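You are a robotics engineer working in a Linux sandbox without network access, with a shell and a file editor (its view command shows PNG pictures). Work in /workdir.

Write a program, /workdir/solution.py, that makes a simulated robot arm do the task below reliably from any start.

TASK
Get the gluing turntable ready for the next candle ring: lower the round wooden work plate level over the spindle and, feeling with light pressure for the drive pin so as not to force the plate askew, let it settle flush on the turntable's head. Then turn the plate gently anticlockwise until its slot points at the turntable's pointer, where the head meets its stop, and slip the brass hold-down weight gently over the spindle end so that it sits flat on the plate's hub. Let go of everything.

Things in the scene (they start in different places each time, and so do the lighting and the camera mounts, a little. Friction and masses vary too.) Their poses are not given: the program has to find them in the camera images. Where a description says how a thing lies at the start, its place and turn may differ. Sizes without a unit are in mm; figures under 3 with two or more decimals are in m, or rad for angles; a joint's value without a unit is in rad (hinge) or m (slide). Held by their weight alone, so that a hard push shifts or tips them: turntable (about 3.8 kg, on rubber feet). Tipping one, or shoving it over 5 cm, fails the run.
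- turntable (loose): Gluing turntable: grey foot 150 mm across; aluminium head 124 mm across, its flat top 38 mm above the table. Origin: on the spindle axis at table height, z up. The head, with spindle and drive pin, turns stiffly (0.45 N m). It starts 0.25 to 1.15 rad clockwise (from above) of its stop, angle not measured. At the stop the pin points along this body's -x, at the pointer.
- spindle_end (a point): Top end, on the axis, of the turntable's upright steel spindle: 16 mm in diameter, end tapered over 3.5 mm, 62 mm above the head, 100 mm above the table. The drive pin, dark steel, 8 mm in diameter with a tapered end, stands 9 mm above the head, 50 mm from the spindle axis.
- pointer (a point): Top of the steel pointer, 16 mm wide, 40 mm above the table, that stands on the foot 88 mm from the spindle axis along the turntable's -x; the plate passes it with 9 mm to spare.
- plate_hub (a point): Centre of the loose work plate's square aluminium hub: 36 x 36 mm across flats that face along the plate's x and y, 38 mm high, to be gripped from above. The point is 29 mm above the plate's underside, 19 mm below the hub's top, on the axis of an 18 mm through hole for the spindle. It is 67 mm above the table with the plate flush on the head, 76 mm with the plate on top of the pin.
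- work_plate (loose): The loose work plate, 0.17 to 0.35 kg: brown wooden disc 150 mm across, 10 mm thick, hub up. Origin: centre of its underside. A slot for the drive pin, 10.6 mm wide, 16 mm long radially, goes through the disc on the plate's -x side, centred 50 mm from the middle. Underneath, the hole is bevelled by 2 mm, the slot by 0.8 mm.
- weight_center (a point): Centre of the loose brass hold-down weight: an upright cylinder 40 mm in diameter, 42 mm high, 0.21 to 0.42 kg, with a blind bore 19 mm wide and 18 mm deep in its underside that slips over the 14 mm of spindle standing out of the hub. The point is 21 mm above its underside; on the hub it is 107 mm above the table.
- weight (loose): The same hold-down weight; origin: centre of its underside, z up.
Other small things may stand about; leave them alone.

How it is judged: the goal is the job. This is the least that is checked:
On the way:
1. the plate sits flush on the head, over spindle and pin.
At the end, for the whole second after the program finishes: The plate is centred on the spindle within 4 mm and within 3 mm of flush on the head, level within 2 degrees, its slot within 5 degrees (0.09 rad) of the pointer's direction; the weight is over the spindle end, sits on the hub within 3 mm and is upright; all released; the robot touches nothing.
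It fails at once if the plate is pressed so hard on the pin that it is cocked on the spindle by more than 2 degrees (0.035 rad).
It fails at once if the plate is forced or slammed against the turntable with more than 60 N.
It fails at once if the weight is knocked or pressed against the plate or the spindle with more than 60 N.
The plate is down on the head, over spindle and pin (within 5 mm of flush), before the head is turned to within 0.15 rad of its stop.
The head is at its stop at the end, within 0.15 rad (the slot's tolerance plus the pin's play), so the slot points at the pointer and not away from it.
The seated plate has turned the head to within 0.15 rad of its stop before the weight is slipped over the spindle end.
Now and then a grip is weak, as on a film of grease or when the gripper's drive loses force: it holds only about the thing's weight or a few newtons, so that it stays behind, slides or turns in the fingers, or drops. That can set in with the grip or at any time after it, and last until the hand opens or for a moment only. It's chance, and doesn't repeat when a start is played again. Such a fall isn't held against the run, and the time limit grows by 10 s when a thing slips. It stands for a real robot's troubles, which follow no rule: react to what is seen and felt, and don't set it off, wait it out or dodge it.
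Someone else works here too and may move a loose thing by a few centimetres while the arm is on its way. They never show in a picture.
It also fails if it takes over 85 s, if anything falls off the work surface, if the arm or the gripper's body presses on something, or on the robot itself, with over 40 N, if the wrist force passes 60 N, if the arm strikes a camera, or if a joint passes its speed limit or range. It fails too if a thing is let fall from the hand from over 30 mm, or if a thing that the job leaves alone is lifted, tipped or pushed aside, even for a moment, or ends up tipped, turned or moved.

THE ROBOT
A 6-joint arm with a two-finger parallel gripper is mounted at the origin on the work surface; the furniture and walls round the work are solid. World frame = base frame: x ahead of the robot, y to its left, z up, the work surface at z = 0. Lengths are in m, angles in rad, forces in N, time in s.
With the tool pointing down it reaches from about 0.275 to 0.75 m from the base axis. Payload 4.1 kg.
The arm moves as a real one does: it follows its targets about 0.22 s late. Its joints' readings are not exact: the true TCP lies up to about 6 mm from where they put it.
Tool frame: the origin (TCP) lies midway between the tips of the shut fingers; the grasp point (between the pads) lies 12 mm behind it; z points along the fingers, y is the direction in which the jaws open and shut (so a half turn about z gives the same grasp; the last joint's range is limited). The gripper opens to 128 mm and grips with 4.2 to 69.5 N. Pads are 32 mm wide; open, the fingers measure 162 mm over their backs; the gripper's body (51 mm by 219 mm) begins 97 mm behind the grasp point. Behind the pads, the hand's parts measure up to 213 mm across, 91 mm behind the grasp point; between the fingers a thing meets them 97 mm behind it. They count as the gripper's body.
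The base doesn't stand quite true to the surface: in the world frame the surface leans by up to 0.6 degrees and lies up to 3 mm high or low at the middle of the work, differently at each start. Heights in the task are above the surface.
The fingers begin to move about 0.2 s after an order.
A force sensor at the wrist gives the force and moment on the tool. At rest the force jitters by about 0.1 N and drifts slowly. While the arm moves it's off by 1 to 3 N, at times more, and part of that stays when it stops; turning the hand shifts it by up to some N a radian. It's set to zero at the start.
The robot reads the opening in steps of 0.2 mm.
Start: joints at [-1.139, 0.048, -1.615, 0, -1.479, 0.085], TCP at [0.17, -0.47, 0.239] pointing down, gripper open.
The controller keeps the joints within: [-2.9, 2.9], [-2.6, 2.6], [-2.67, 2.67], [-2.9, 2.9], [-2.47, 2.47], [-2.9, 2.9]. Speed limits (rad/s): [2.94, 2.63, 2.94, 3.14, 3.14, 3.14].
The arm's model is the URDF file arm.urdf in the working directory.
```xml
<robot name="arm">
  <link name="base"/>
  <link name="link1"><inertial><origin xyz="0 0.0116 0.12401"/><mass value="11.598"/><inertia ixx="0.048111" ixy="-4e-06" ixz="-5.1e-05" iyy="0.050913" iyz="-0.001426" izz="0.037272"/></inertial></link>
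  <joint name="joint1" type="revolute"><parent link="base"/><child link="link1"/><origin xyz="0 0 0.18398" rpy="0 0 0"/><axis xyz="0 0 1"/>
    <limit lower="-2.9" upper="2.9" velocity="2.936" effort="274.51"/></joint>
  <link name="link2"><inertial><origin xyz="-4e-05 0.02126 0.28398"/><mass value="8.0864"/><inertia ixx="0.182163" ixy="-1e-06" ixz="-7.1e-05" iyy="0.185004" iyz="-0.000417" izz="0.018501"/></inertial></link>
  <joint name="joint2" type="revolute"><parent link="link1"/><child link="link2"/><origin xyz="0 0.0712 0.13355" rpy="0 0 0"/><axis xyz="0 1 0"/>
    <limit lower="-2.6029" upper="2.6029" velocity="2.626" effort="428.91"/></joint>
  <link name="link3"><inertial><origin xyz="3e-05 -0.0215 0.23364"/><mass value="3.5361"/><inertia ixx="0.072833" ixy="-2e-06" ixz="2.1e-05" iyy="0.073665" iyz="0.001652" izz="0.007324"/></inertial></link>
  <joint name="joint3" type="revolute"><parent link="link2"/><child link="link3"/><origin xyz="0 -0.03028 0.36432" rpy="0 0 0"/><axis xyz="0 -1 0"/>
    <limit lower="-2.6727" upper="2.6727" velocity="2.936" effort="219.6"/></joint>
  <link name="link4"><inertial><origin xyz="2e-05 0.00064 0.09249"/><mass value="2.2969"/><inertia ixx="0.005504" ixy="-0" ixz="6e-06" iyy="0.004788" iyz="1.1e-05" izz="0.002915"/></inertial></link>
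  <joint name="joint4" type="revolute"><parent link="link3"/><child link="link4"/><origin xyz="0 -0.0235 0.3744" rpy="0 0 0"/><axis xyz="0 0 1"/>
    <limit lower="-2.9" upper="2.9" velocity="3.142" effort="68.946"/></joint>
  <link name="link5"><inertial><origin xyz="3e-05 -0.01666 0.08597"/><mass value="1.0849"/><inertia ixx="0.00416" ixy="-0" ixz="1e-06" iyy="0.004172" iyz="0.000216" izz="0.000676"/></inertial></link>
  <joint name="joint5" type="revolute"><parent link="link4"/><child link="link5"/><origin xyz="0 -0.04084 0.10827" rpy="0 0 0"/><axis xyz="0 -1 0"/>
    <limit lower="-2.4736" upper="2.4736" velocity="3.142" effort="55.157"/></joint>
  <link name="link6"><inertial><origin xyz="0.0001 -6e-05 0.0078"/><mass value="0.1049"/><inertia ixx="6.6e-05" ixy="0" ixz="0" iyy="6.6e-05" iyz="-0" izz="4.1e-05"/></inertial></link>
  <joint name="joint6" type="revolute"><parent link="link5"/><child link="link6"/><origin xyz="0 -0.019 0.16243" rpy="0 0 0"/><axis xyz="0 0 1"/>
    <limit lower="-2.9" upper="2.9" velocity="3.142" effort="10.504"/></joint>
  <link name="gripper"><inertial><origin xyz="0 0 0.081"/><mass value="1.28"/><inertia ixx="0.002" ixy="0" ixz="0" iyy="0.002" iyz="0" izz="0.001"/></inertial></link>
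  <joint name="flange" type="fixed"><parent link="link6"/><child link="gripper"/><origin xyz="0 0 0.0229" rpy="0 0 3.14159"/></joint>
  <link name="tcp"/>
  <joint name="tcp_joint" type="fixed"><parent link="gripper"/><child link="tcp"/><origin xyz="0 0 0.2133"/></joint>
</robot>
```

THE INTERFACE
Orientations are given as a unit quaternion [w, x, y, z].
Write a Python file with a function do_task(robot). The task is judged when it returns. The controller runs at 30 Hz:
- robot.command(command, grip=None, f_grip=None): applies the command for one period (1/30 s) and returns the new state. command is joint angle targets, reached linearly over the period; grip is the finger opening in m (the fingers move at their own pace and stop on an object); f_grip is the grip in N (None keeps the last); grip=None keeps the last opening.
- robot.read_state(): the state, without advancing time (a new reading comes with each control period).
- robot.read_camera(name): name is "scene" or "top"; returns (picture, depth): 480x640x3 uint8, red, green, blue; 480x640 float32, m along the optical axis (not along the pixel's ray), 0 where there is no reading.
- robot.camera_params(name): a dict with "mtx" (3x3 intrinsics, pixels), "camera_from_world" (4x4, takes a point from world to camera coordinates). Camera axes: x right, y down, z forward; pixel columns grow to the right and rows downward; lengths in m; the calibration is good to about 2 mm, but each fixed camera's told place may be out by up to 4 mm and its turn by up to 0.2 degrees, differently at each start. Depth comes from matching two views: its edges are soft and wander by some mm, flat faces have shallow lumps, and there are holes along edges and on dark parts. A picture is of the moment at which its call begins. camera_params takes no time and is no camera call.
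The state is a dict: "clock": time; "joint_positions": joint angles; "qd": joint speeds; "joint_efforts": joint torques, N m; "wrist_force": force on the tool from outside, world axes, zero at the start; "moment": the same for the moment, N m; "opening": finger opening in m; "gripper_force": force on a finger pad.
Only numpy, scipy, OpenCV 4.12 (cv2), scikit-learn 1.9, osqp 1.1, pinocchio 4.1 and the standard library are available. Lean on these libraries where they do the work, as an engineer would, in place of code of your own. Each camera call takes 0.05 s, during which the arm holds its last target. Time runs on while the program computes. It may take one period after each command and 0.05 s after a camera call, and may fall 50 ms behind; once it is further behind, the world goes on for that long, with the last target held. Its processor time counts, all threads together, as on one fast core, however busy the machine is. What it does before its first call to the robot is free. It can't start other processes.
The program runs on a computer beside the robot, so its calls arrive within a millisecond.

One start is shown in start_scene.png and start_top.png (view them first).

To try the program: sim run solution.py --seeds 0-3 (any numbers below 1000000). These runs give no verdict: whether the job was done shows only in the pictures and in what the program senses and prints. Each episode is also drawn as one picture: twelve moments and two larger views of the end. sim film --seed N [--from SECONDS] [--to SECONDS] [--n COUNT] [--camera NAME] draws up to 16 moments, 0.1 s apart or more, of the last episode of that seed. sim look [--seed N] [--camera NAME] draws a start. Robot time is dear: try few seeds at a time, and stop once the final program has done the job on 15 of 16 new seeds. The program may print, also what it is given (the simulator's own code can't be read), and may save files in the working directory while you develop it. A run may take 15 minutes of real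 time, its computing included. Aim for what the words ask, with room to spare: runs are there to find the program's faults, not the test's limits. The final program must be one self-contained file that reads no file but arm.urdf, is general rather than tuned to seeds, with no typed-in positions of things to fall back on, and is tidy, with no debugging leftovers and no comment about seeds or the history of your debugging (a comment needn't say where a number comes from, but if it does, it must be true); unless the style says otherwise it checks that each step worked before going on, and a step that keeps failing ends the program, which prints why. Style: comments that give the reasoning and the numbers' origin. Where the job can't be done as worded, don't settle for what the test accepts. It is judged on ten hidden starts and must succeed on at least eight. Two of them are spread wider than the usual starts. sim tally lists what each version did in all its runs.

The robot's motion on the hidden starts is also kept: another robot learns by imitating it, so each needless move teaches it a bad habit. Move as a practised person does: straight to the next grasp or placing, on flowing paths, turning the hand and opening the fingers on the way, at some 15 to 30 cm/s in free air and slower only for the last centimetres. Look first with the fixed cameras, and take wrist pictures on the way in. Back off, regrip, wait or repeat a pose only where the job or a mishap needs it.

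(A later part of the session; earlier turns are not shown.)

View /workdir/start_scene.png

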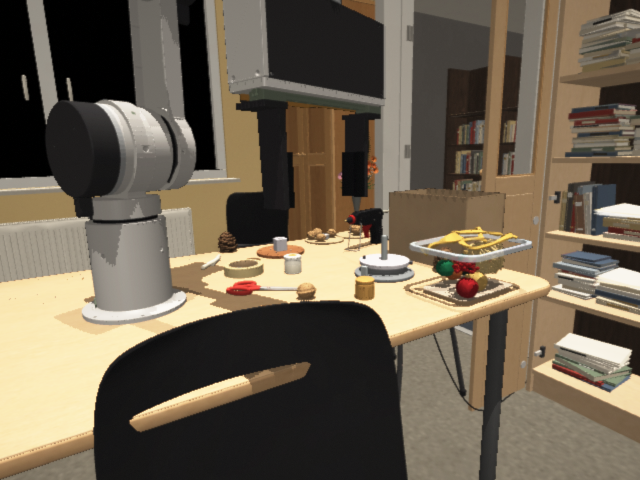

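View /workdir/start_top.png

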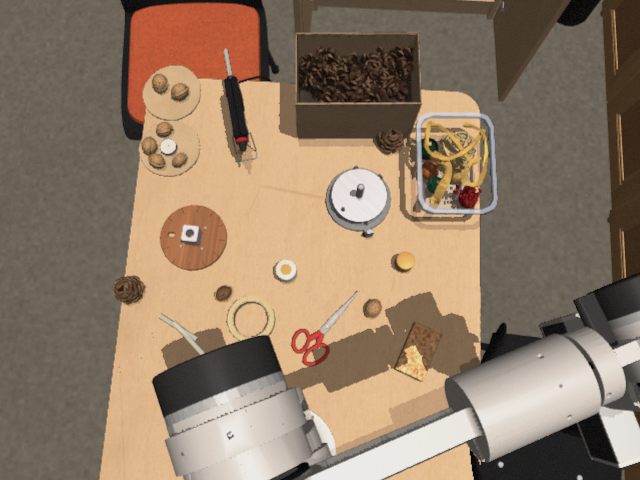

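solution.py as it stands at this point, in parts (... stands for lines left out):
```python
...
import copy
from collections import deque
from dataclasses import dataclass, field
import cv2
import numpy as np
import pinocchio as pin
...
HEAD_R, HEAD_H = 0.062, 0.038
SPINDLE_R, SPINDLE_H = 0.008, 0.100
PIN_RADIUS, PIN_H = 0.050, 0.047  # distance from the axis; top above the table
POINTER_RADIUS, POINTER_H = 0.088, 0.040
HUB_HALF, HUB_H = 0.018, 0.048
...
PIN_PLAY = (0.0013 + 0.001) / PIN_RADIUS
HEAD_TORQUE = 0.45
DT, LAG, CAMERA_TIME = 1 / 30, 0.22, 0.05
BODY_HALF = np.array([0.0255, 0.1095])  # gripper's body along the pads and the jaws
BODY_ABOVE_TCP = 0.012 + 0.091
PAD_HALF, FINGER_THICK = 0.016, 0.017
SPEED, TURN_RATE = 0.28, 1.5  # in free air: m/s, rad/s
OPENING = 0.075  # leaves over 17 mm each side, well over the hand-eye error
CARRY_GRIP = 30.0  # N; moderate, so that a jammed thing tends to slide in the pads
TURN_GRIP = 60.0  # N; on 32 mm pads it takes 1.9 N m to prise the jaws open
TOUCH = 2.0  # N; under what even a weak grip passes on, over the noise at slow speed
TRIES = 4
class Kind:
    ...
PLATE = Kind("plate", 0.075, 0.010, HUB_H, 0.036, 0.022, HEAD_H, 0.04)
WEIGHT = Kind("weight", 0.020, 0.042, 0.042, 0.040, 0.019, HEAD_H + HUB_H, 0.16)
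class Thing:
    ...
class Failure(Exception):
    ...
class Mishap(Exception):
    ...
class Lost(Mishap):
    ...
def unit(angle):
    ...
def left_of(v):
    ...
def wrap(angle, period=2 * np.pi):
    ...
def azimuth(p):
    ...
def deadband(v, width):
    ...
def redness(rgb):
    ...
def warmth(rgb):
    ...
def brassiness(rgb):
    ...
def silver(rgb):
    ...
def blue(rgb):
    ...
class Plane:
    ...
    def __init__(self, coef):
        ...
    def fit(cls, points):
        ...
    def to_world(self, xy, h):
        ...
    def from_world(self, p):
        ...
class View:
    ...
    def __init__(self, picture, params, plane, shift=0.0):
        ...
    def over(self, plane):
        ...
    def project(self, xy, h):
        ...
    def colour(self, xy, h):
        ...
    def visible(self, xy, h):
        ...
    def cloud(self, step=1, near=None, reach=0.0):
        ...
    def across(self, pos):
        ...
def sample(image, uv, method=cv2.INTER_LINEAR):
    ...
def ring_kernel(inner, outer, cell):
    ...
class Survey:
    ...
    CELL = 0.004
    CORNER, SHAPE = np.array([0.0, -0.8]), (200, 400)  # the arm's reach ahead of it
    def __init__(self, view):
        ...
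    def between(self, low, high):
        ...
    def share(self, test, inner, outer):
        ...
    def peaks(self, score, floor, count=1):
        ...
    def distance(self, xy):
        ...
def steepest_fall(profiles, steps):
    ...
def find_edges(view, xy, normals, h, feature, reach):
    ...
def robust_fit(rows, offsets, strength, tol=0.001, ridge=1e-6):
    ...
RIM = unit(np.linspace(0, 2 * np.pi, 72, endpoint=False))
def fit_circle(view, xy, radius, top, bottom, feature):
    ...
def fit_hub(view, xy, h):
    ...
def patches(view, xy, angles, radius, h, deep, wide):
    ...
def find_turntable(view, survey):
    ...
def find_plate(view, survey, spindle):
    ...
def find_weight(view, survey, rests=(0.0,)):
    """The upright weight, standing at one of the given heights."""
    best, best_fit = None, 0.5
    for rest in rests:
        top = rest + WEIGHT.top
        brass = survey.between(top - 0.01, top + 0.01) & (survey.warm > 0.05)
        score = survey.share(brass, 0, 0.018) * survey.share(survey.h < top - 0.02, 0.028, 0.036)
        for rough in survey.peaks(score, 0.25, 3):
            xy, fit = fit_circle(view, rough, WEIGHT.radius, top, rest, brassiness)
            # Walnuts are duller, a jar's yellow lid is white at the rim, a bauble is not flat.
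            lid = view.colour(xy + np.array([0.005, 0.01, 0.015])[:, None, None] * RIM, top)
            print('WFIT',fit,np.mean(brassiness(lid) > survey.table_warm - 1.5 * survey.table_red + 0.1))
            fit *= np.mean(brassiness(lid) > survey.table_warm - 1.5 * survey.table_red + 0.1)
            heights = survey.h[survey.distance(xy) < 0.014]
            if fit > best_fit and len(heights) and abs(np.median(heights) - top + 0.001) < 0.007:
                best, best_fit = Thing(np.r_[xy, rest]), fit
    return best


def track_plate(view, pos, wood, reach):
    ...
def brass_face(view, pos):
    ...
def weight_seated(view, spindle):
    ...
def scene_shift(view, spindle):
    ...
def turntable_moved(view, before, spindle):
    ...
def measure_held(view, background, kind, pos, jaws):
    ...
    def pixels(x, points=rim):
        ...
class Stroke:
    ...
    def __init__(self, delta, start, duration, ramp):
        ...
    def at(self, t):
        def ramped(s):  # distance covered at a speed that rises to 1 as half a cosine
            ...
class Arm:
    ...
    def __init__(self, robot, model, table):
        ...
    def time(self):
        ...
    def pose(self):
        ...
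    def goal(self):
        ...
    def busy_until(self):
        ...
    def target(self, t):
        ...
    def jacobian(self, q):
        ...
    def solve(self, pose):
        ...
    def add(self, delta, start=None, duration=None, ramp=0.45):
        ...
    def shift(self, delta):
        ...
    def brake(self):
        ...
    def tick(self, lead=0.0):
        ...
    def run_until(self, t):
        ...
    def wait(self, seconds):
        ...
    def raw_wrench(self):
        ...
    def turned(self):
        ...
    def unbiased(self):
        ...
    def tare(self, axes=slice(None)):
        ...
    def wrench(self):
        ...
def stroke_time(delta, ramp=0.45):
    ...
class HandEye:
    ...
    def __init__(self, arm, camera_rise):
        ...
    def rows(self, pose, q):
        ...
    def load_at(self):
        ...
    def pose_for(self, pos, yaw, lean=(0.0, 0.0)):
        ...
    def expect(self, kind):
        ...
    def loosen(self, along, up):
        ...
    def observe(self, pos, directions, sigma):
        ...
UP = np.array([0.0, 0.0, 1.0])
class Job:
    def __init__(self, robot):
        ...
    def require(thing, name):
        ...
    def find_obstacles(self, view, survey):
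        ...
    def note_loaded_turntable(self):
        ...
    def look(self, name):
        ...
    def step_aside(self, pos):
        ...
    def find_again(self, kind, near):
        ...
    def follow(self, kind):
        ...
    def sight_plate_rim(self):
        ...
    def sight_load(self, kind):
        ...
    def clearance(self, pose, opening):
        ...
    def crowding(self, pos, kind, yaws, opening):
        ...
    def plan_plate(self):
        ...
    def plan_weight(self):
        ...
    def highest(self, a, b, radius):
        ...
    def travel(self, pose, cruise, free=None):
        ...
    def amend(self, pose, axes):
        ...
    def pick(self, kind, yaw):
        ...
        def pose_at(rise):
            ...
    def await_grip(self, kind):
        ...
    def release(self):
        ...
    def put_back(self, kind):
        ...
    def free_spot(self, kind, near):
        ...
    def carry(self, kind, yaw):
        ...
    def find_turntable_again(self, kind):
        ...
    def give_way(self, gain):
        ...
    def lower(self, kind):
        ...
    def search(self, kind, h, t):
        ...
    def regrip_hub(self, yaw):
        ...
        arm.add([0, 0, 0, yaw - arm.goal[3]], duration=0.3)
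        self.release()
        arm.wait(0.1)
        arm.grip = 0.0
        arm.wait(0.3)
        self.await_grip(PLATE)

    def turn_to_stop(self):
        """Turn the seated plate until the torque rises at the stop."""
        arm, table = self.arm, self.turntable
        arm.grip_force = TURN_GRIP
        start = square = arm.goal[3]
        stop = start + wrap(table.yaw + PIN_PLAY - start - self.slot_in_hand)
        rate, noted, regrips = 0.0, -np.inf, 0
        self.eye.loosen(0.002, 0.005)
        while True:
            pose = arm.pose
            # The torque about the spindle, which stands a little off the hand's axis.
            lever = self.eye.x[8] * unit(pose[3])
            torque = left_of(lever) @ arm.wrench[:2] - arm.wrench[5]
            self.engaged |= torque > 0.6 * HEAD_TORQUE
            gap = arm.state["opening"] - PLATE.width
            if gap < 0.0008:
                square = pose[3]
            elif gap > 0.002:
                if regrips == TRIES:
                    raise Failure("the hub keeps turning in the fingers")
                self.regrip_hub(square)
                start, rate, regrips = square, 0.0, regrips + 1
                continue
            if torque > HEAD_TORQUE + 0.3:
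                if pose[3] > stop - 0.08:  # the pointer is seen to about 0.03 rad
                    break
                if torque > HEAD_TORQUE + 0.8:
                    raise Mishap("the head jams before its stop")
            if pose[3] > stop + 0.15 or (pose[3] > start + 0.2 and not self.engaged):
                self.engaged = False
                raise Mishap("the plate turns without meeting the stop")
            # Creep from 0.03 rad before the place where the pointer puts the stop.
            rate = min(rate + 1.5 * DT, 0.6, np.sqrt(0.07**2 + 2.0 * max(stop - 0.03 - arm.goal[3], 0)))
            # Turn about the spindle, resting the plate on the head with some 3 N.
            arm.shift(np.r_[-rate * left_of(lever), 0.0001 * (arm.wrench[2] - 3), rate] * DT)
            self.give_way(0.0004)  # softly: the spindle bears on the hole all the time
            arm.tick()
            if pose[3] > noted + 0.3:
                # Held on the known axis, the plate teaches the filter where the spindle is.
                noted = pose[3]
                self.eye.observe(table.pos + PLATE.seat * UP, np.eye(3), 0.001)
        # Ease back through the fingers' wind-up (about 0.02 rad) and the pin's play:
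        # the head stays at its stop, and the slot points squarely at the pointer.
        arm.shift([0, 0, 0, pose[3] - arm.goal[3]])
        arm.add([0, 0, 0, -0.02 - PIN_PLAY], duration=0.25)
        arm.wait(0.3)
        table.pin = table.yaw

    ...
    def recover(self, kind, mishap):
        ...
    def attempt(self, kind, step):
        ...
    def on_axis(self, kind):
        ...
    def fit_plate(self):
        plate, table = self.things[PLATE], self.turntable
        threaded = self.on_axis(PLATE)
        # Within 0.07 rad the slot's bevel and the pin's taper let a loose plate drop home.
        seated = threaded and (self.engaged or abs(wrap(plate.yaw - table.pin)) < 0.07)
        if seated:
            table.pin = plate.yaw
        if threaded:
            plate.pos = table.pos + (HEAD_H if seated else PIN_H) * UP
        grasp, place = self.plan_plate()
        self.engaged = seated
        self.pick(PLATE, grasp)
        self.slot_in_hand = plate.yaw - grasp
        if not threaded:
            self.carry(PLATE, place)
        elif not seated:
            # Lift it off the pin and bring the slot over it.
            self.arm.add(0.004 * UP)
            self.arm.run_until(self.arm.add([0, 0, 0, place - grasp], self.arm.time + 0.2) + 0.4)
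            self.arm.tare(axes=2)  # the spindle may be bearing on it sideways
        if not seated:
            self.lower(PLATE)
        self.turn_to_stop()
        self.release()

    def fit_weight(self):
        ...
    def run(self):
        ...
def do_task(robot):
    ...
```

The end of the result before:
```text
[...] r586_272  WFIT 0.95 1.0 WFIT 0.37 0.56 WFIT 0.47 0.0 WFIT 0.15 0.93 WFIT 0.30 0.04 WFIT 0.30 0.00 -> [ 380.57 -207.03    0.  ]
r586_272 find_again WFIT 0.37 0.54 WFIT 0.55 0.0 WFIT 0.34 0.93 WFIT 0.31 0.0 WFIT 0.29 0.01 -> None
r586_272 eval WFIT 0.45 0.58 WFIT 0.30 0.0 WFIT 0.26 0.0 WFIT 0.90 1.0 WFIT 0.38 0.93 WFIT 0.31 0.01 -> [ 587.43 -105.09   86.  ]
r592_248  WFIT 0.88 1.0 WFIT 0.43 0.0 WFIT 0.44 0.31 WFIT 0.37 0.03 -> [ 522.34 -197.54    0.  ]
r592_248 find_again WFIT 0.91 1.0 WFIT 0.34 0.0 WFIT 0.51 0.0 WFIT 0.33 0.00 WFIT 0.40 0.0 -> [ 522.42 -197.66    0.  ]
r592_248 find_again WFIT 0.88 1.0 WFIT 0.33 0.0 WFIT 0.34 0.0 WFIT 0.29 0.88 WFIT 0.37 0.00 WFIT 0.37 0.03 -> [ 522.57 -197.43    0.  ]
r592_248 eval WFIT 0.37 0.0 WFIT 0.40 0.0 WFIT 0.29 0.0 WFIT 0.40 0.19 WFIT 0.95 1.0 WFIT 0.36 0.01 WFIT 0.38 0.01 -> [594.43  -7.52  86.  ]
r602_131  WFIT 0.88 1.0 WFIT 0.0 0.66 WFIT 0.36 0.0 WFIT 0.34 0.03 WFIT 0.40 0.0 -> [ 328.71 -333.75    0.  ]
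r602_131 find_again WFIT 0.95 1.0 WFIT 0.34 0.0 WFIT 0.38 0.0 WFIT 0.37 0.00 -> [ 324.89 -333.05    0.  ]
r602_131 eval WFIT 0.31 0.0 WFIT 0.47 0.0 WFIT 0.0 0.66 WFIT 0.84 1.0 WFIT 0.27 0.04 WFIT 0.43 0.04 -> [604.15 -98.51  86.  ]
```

```bash
cd /workdir; sed -i "/print('WFIT'/d; s/    best, best_fit = None, 0.5/    best, best_fit = None, 0.68  # upright it fits to over 0.8, lying on its side to about 0.5/" solution.py; cat > inject.txt <<'E'
j=s.job;m=s.mem
if 'mode' not in m:
    m['mode']={577:'pin',585:'spindle',592:'weakturn',586:'dropplate',558:'putback',520:'onpin'}.get(int(j.turntable.pos[0]*1e3));print('MODE',m['mode'])
    if m['mode'] in('pin','weakturn'): j.things[S.WEIGHT].pos=j.things[S.WEIGHT].pos+([.02,-.02,0] if m['mode']=='pin' else [-.02,-.022,0])
mode=m['mode']
if mode in('pin','onpin') and s.phase=='lower' and 'x' not in m: m['x']=t;j.arm.add([0,0,0,.17 if mode=='pin' else .3],duration=.6)
if mode=='onpin' and s.phase=='lower' and 'y' not in m and j.eye.load_at()[2]<.056: m['y']=1;raise S.Mishap('injected')
if mode=='spindle' and s.phase=='lower' and s.kind not in m: m[s.kind]=1;j.arm.add([-.004,.0075,0] if s.kind=='plate' else [.0065,.002,0],duration=.3)
if mode=='weakturn' and s.phase=='turn_to_stop' and t>s.t0+.9 and 'z' not in m:
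    f_grip=4.2
    if grip>.05: m['z']=1
if mode=='dropplate' and s.phase=='carry' and m.setdefault('t',t)+1.35<t<m['t']+1.6: grip=.045
if mode=='putback' and s.phase=='carry' and s.kind not in m:
    m[s.kind]=1;m['f']=S.measure_held
    def once(*a,S=S,m=m): S.measure_held=m['f'];return m['f'](*a)[0],.3
    S.measure_held=once
E
sim run dev.py --seeds 0-5 | grep -v -e drawn -e ' obs '
```

```text
seed 0: ran (35.83 s, 0.15 s of it while the program computed)
  peaks (forces smoothed over 0.04 s; joint_speed as a share of its limit): {'wrist_N': 14.41, 'joint_speed': 0.62}
  printed:
    data/r577_138 sweep 0.41
    MODE pin
    pick 0.2-4.4 load-axis [-51.4 224.7   0. ] d [ -0.8   0.  -23.3]
    carry 4.4-4.9 load-axis [-55.1 223.6  25.3] d [ -0.8   0.  -23.3]
    4.9 s: the plate slipped out of the fingers; trying again
    pick 6.0-7.5 load-axis [-51.3 224.6   0. ] d [ -0.7   0.  -23.2]
       held tilt 0.021
    carry 7.5-10.9 load-axis [  1.4  -0.  117.3] d [ -6.8   0.1 -24.8]
    lower 10.9-20.6 load-axis [ 1.8  0.5 38.6] d [ -6.8   0.1 -24.8]
    turn_to_stop 20.6-22.9 load-axis [ 0.3 -0.5 38.1] d [ -5.3   0.  -24.9]
    pick 23.1-26.6 load-axis [-195.8 -139.9    0. ] d [ -0.9  -0.  -20.1]
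       held tilt 0.012
    carry 26.6-29.0 load-axis [ -0.1  -0.7 114. ] d [  0.2   0.  -20. ]
    lower 29.0-31.4 load-axis [ 0.1 -0.1 85.4] d [  0.2   0.  -20. ]
    DONE 32.4
    EVAL plate [0.4 0.4] slot-pointer 0.000 weight [-0.3 -0.9] top 126.6
seed 1: ran (37.54 s, 0.17 s of it while the program computed)
  peaks (forces smoothed over 0.04 s; joint_speed as a share of its limit): {'wrist_N': 17.12, 'joint_speed': 0.27}
  printed:
    data/r585_168 sweep 0.86
    MODE spindle
    pick 0.2-4.4 load-axis [-130.1  207.4    0. ] d [ -0.9   0.  -23.2]
       held tilt 0.001
    carry 4.4-6.8 load-axis [ -0.1   0.7 116.1] d [ -3.   -0.  -23.7]
    lower 6.8-19.5 load-axis [ 0.6  0.7 38.2] d [ -3.   -0.  -23.7]
    turn_to_stop 19.5-22.7 load-axis [-0.1  1.  38.1] d [ -3.8  -0.  -24.5]
    pick 23.0-26.0 load-axis [-203.7 -193.6    0. ] d [ -0.8  -0.  -20.2]
       held tilt 0.010
    carry 26.0-28.5 load-axis [ -0.5  -0.4 115.2] d [ -1.   -0.  -20.1]
    lower 28.5-33.0 load-axis [ 1.5 -0.  85.3] d [ -1.   -0.  -20.1]
    DONE 34.0
    EVAL plate [0.1 1.3] slot-pointer 0.021 weight [ 2.4 -0.6] top 128.7
seed 2: ran (29.24 s, 0.14 s of it while the program computed)
  peaks (forces smoothed over 0.04 s; joint_speed as a share of its limit): {'wrist_N': 11.03, 'joint_speed': 0.27}; upsets: ['work_plate was moved 19 mm at 3.0 s']
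  printed:
    data/r592_248 sweep 0.59
    MODE weakturn
    pick 0.2-5.2 load-axis [-89.4 247.8   0. ] d [ -0.5  -0.  -23.2]
       held tilt -0.001
    carry 5.2-7.6 load-axis [ -0.2   1.1 116.6] d [ -3.1   0.  -23.7]
    lower 7.6-12.8 load-axis [ 0.1 -0.  38.5] d [ -3.1   0.  -23.7]
    13.9 s: the hub turns in the fingers; gripping again
    turn_to_stop 12.8-16.4 load-axis [ 0.   0.6 38.2] d [ -5.1  -0.  -24.9]
    pick 16.7-20.1 load-axis [ -71.1 -189.3    0. ] d [ -0.7  -0.  -20.2]
       held tilt 0.002
    carry 20.1-22.4 load-axis [ -0.9  -0.4 113.8] d [ -1.   -0.  -20.1]
    lower 22.4-24.7 load-axis [ 0.1 -0.  85.5] d [ -1.   -0.  -20.1]
    DONE 25.7
    EVAL plate [0.4 0.7] slot-pointer 0.012 weight [ 1.6 -0.8] top 128.6
seed 3: ran (36.11 s, 0.17 s of it while the program computed)
  peaks (forces smoothed over 0.04 s; joint_speed as a share of its limit): {'wrist_N': 14.42, 'joint_speed': 0.28}; upsets: ['work_plate was moved 25 mm at 2.6 s']
  printed:
    data/r586_272 sweep 1.06
    MODE dropplate
    pick 0.2-5.3 load-axis [-108.3  399.7    0. ] d [ -0.   -0.  -23.2]
    carry 5.3-7.2 load-axis [-30.1 111.3 128.9] d [  0.4  -0.  -23.2]
    7.2 s: the plate slipped out of the fingers; trying again
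    find_again 7.7-10.0 load-axis [-267.   377.5  144.6] d [  0.4  -0.  -23.2]
    pick 10.0-12.9 load-axis [-41.4 164.2   0. ] d [ -0.3  -0.  -23.3]
       held tilt -0.005
    carry 12.9-15.0 load-axis [ -0.3   0.8 116.2] d [ -0.7   0.  -23.2]
    lower 15.0-20.3 load-axis [-0.   0.3 37.6] d [ -0.7   0.  -23.2]
    turn_to_stop 20.3-23.7 load-axis [-0.3  0.1 38.4] d [ -5.   -0.  -23.5]
    pick 24.0-26.9 load-axis [-205.3 -101.7    0. ] d [ -0.8  -0.  -20.1]
       held tilt 0.001
    carry 26.9-29.2 load-axis [ -1.8   0.8 114. ] d [ -2.7  -0.  -21. ]
    lower 29.2-31.6 load-axis [ 0.1 -0.1 85.7] d [ -2.7  -0.  -21. ]
    DONE 32.6
    EVAL plate [0.3 0.8] slot-pointer 0.016 weight [ 1.5 -0.6] top 125.9
seed 4: ran (47.04 s, 0.16 s of it while the program computed)
  peaks (forces smoothed over 0.04 s; joint_speed as a share of its limit): {'wrist_N': 20.59, 'joint_speed': 0.48}
  printed:
    data/r558_180 sweep 0.59
    MODE putback
    pick 0.2-4.5 load-axis [-47.  298.2   0. ] d [ -0.7  -0.  -23.3]
       held tilt 0.004
    carry 4.5-6.8 load-axis [ -1.3   2.4 127.8] d [  1.6  -0.  -23.2]
    6.8 s: the plate has shifted in the fingers; trying again
    put_back 6.8-11.3 load-axis [ -7.  228.6  -0.2] d [  1.6  -0.  -23.2]
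    pick 12.3-15.1 load-axis [ -6.8 228.4   0. ] d [ -0.7   0.  -23.2]
       held tilt 0.004
    carry 15.1-17.4 load-axis [  0.4   0.4 116.2] d [ -1.1  -0.  -24.5]
    lower 17.4-22.6 load-axis [ 0.2 -0.1 38.2] d [ -1.1  -0.  -24.5]
    turn_to_stop 22.6-25.1 load-axis [ 0.4  0.3 38.1] d [ -1.6   0.  -24.6]
    pick 25.4-28.3 load-axis [ -93.2 -220.6    0. ] d [ -0.7   0.  -20.2]
       held tilt 0.064
    carry 28.3-30.4 load-axis [ -0.7  -1.8 128. ] d [ -1.1   0.  -20.6]
    30.4 s: the weight has shifted in the fingers; trying again
    put_back 30.4-34.9 load-axis [ -92.9 -220.2   -0.6] d [ -1.1   0.  -20.6]
    pick 35.9-37.9 load-axis [ -92.9 -220.3    0. ] d [ -0.7   0.  -20.2]
       held tilt 0.036
    carry 37.9-40.3 load-axis [ -0.8  -0.3 113.5] d [ -0.9  -0.  -20.5]
    lower 40.3-42.6 load-axis [ 0.2  0.1 86.1] d [ -0.9  -0.  -20.5]
    DONE 43.6
    EVAL plate [-0.3  1.2] slot-pointer 0.007 weight [ 1.3 -2. ] top 128.2
seed 5: ran (44.02 s, 0.15 s of it while the program computed)
  peaks (forces smoothed over 0.04 s; joint_speed as a share of its limit): {'wrist_N': 14.41, 'joint_speed': 0.4}
  printed:
    data/r520_157 sweep 1.10
    MODE onpin
    pick 0.2-4.5 load-axis [  0.3 277.4   0. ] d [  0.5  -0.  -23.3]
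       held tilt 0.008
    carry 4.5-7.0 load-axis [ -0.4   0.9 113.8] d [ -2.3   0.  -23. ]
    lower 7.0-9.7 load-axis [-1.2  0.2 55.4] d [ -2.3   0.  -23. ]
    9.7 s: injected; trying again
    put_back 9.7-14.5 load-axis [  0.1 437.6   6.3] d [ -2.3   0.  -23. ]
    pick 15.5-17.0 load-axis [  5.4 439.8   0. ] d [ -0.2  -0.  -23.1]
    carry 17.0-17.5 load-axis [  2.2 437.9  25.1] d [ -0.2  -0.  -23.1]
    17.5 s: the plate slipped out of the fingers; trying again
    pick 18.6-20.2 load-axis [  5.4 439.8   0. ] d [ -0.   -0.  -23.1]
       held tilt -0.020
    carry 20.2-23.3 load-axis [ -0.1   1.  117. ] d [  3.8   0.1 -22.7]
    lower 23.3-28.5 load-axis [ 0.1  0.2 37.9] d [  3.8   0.1 -22.7]
    turn_to_stop 28.5-32.1 load-axis [-0.5  0.2 38.4] d [  2.8   0.1 -23. ]
    pick 32.4-35.1 load-axis [ -69.4 -189.8    0. ] d [ -0.8   0.  -20.2]
       held tilt -0.008
    carry 35.1-37.4 load-axis [ -1.2   0.1 113.5] d [ -1.8   0.  -20.9]
    lower 37.4-39.6 load-axis [ 0.1  0.  86.3] d [ -1.8   0.  -20.9]
    DONE 40.6
    EVAL plate [0.3 1. ] slot-pointer 0.022 weight [ 0.6 -1.3] top 126.3
6 run
```

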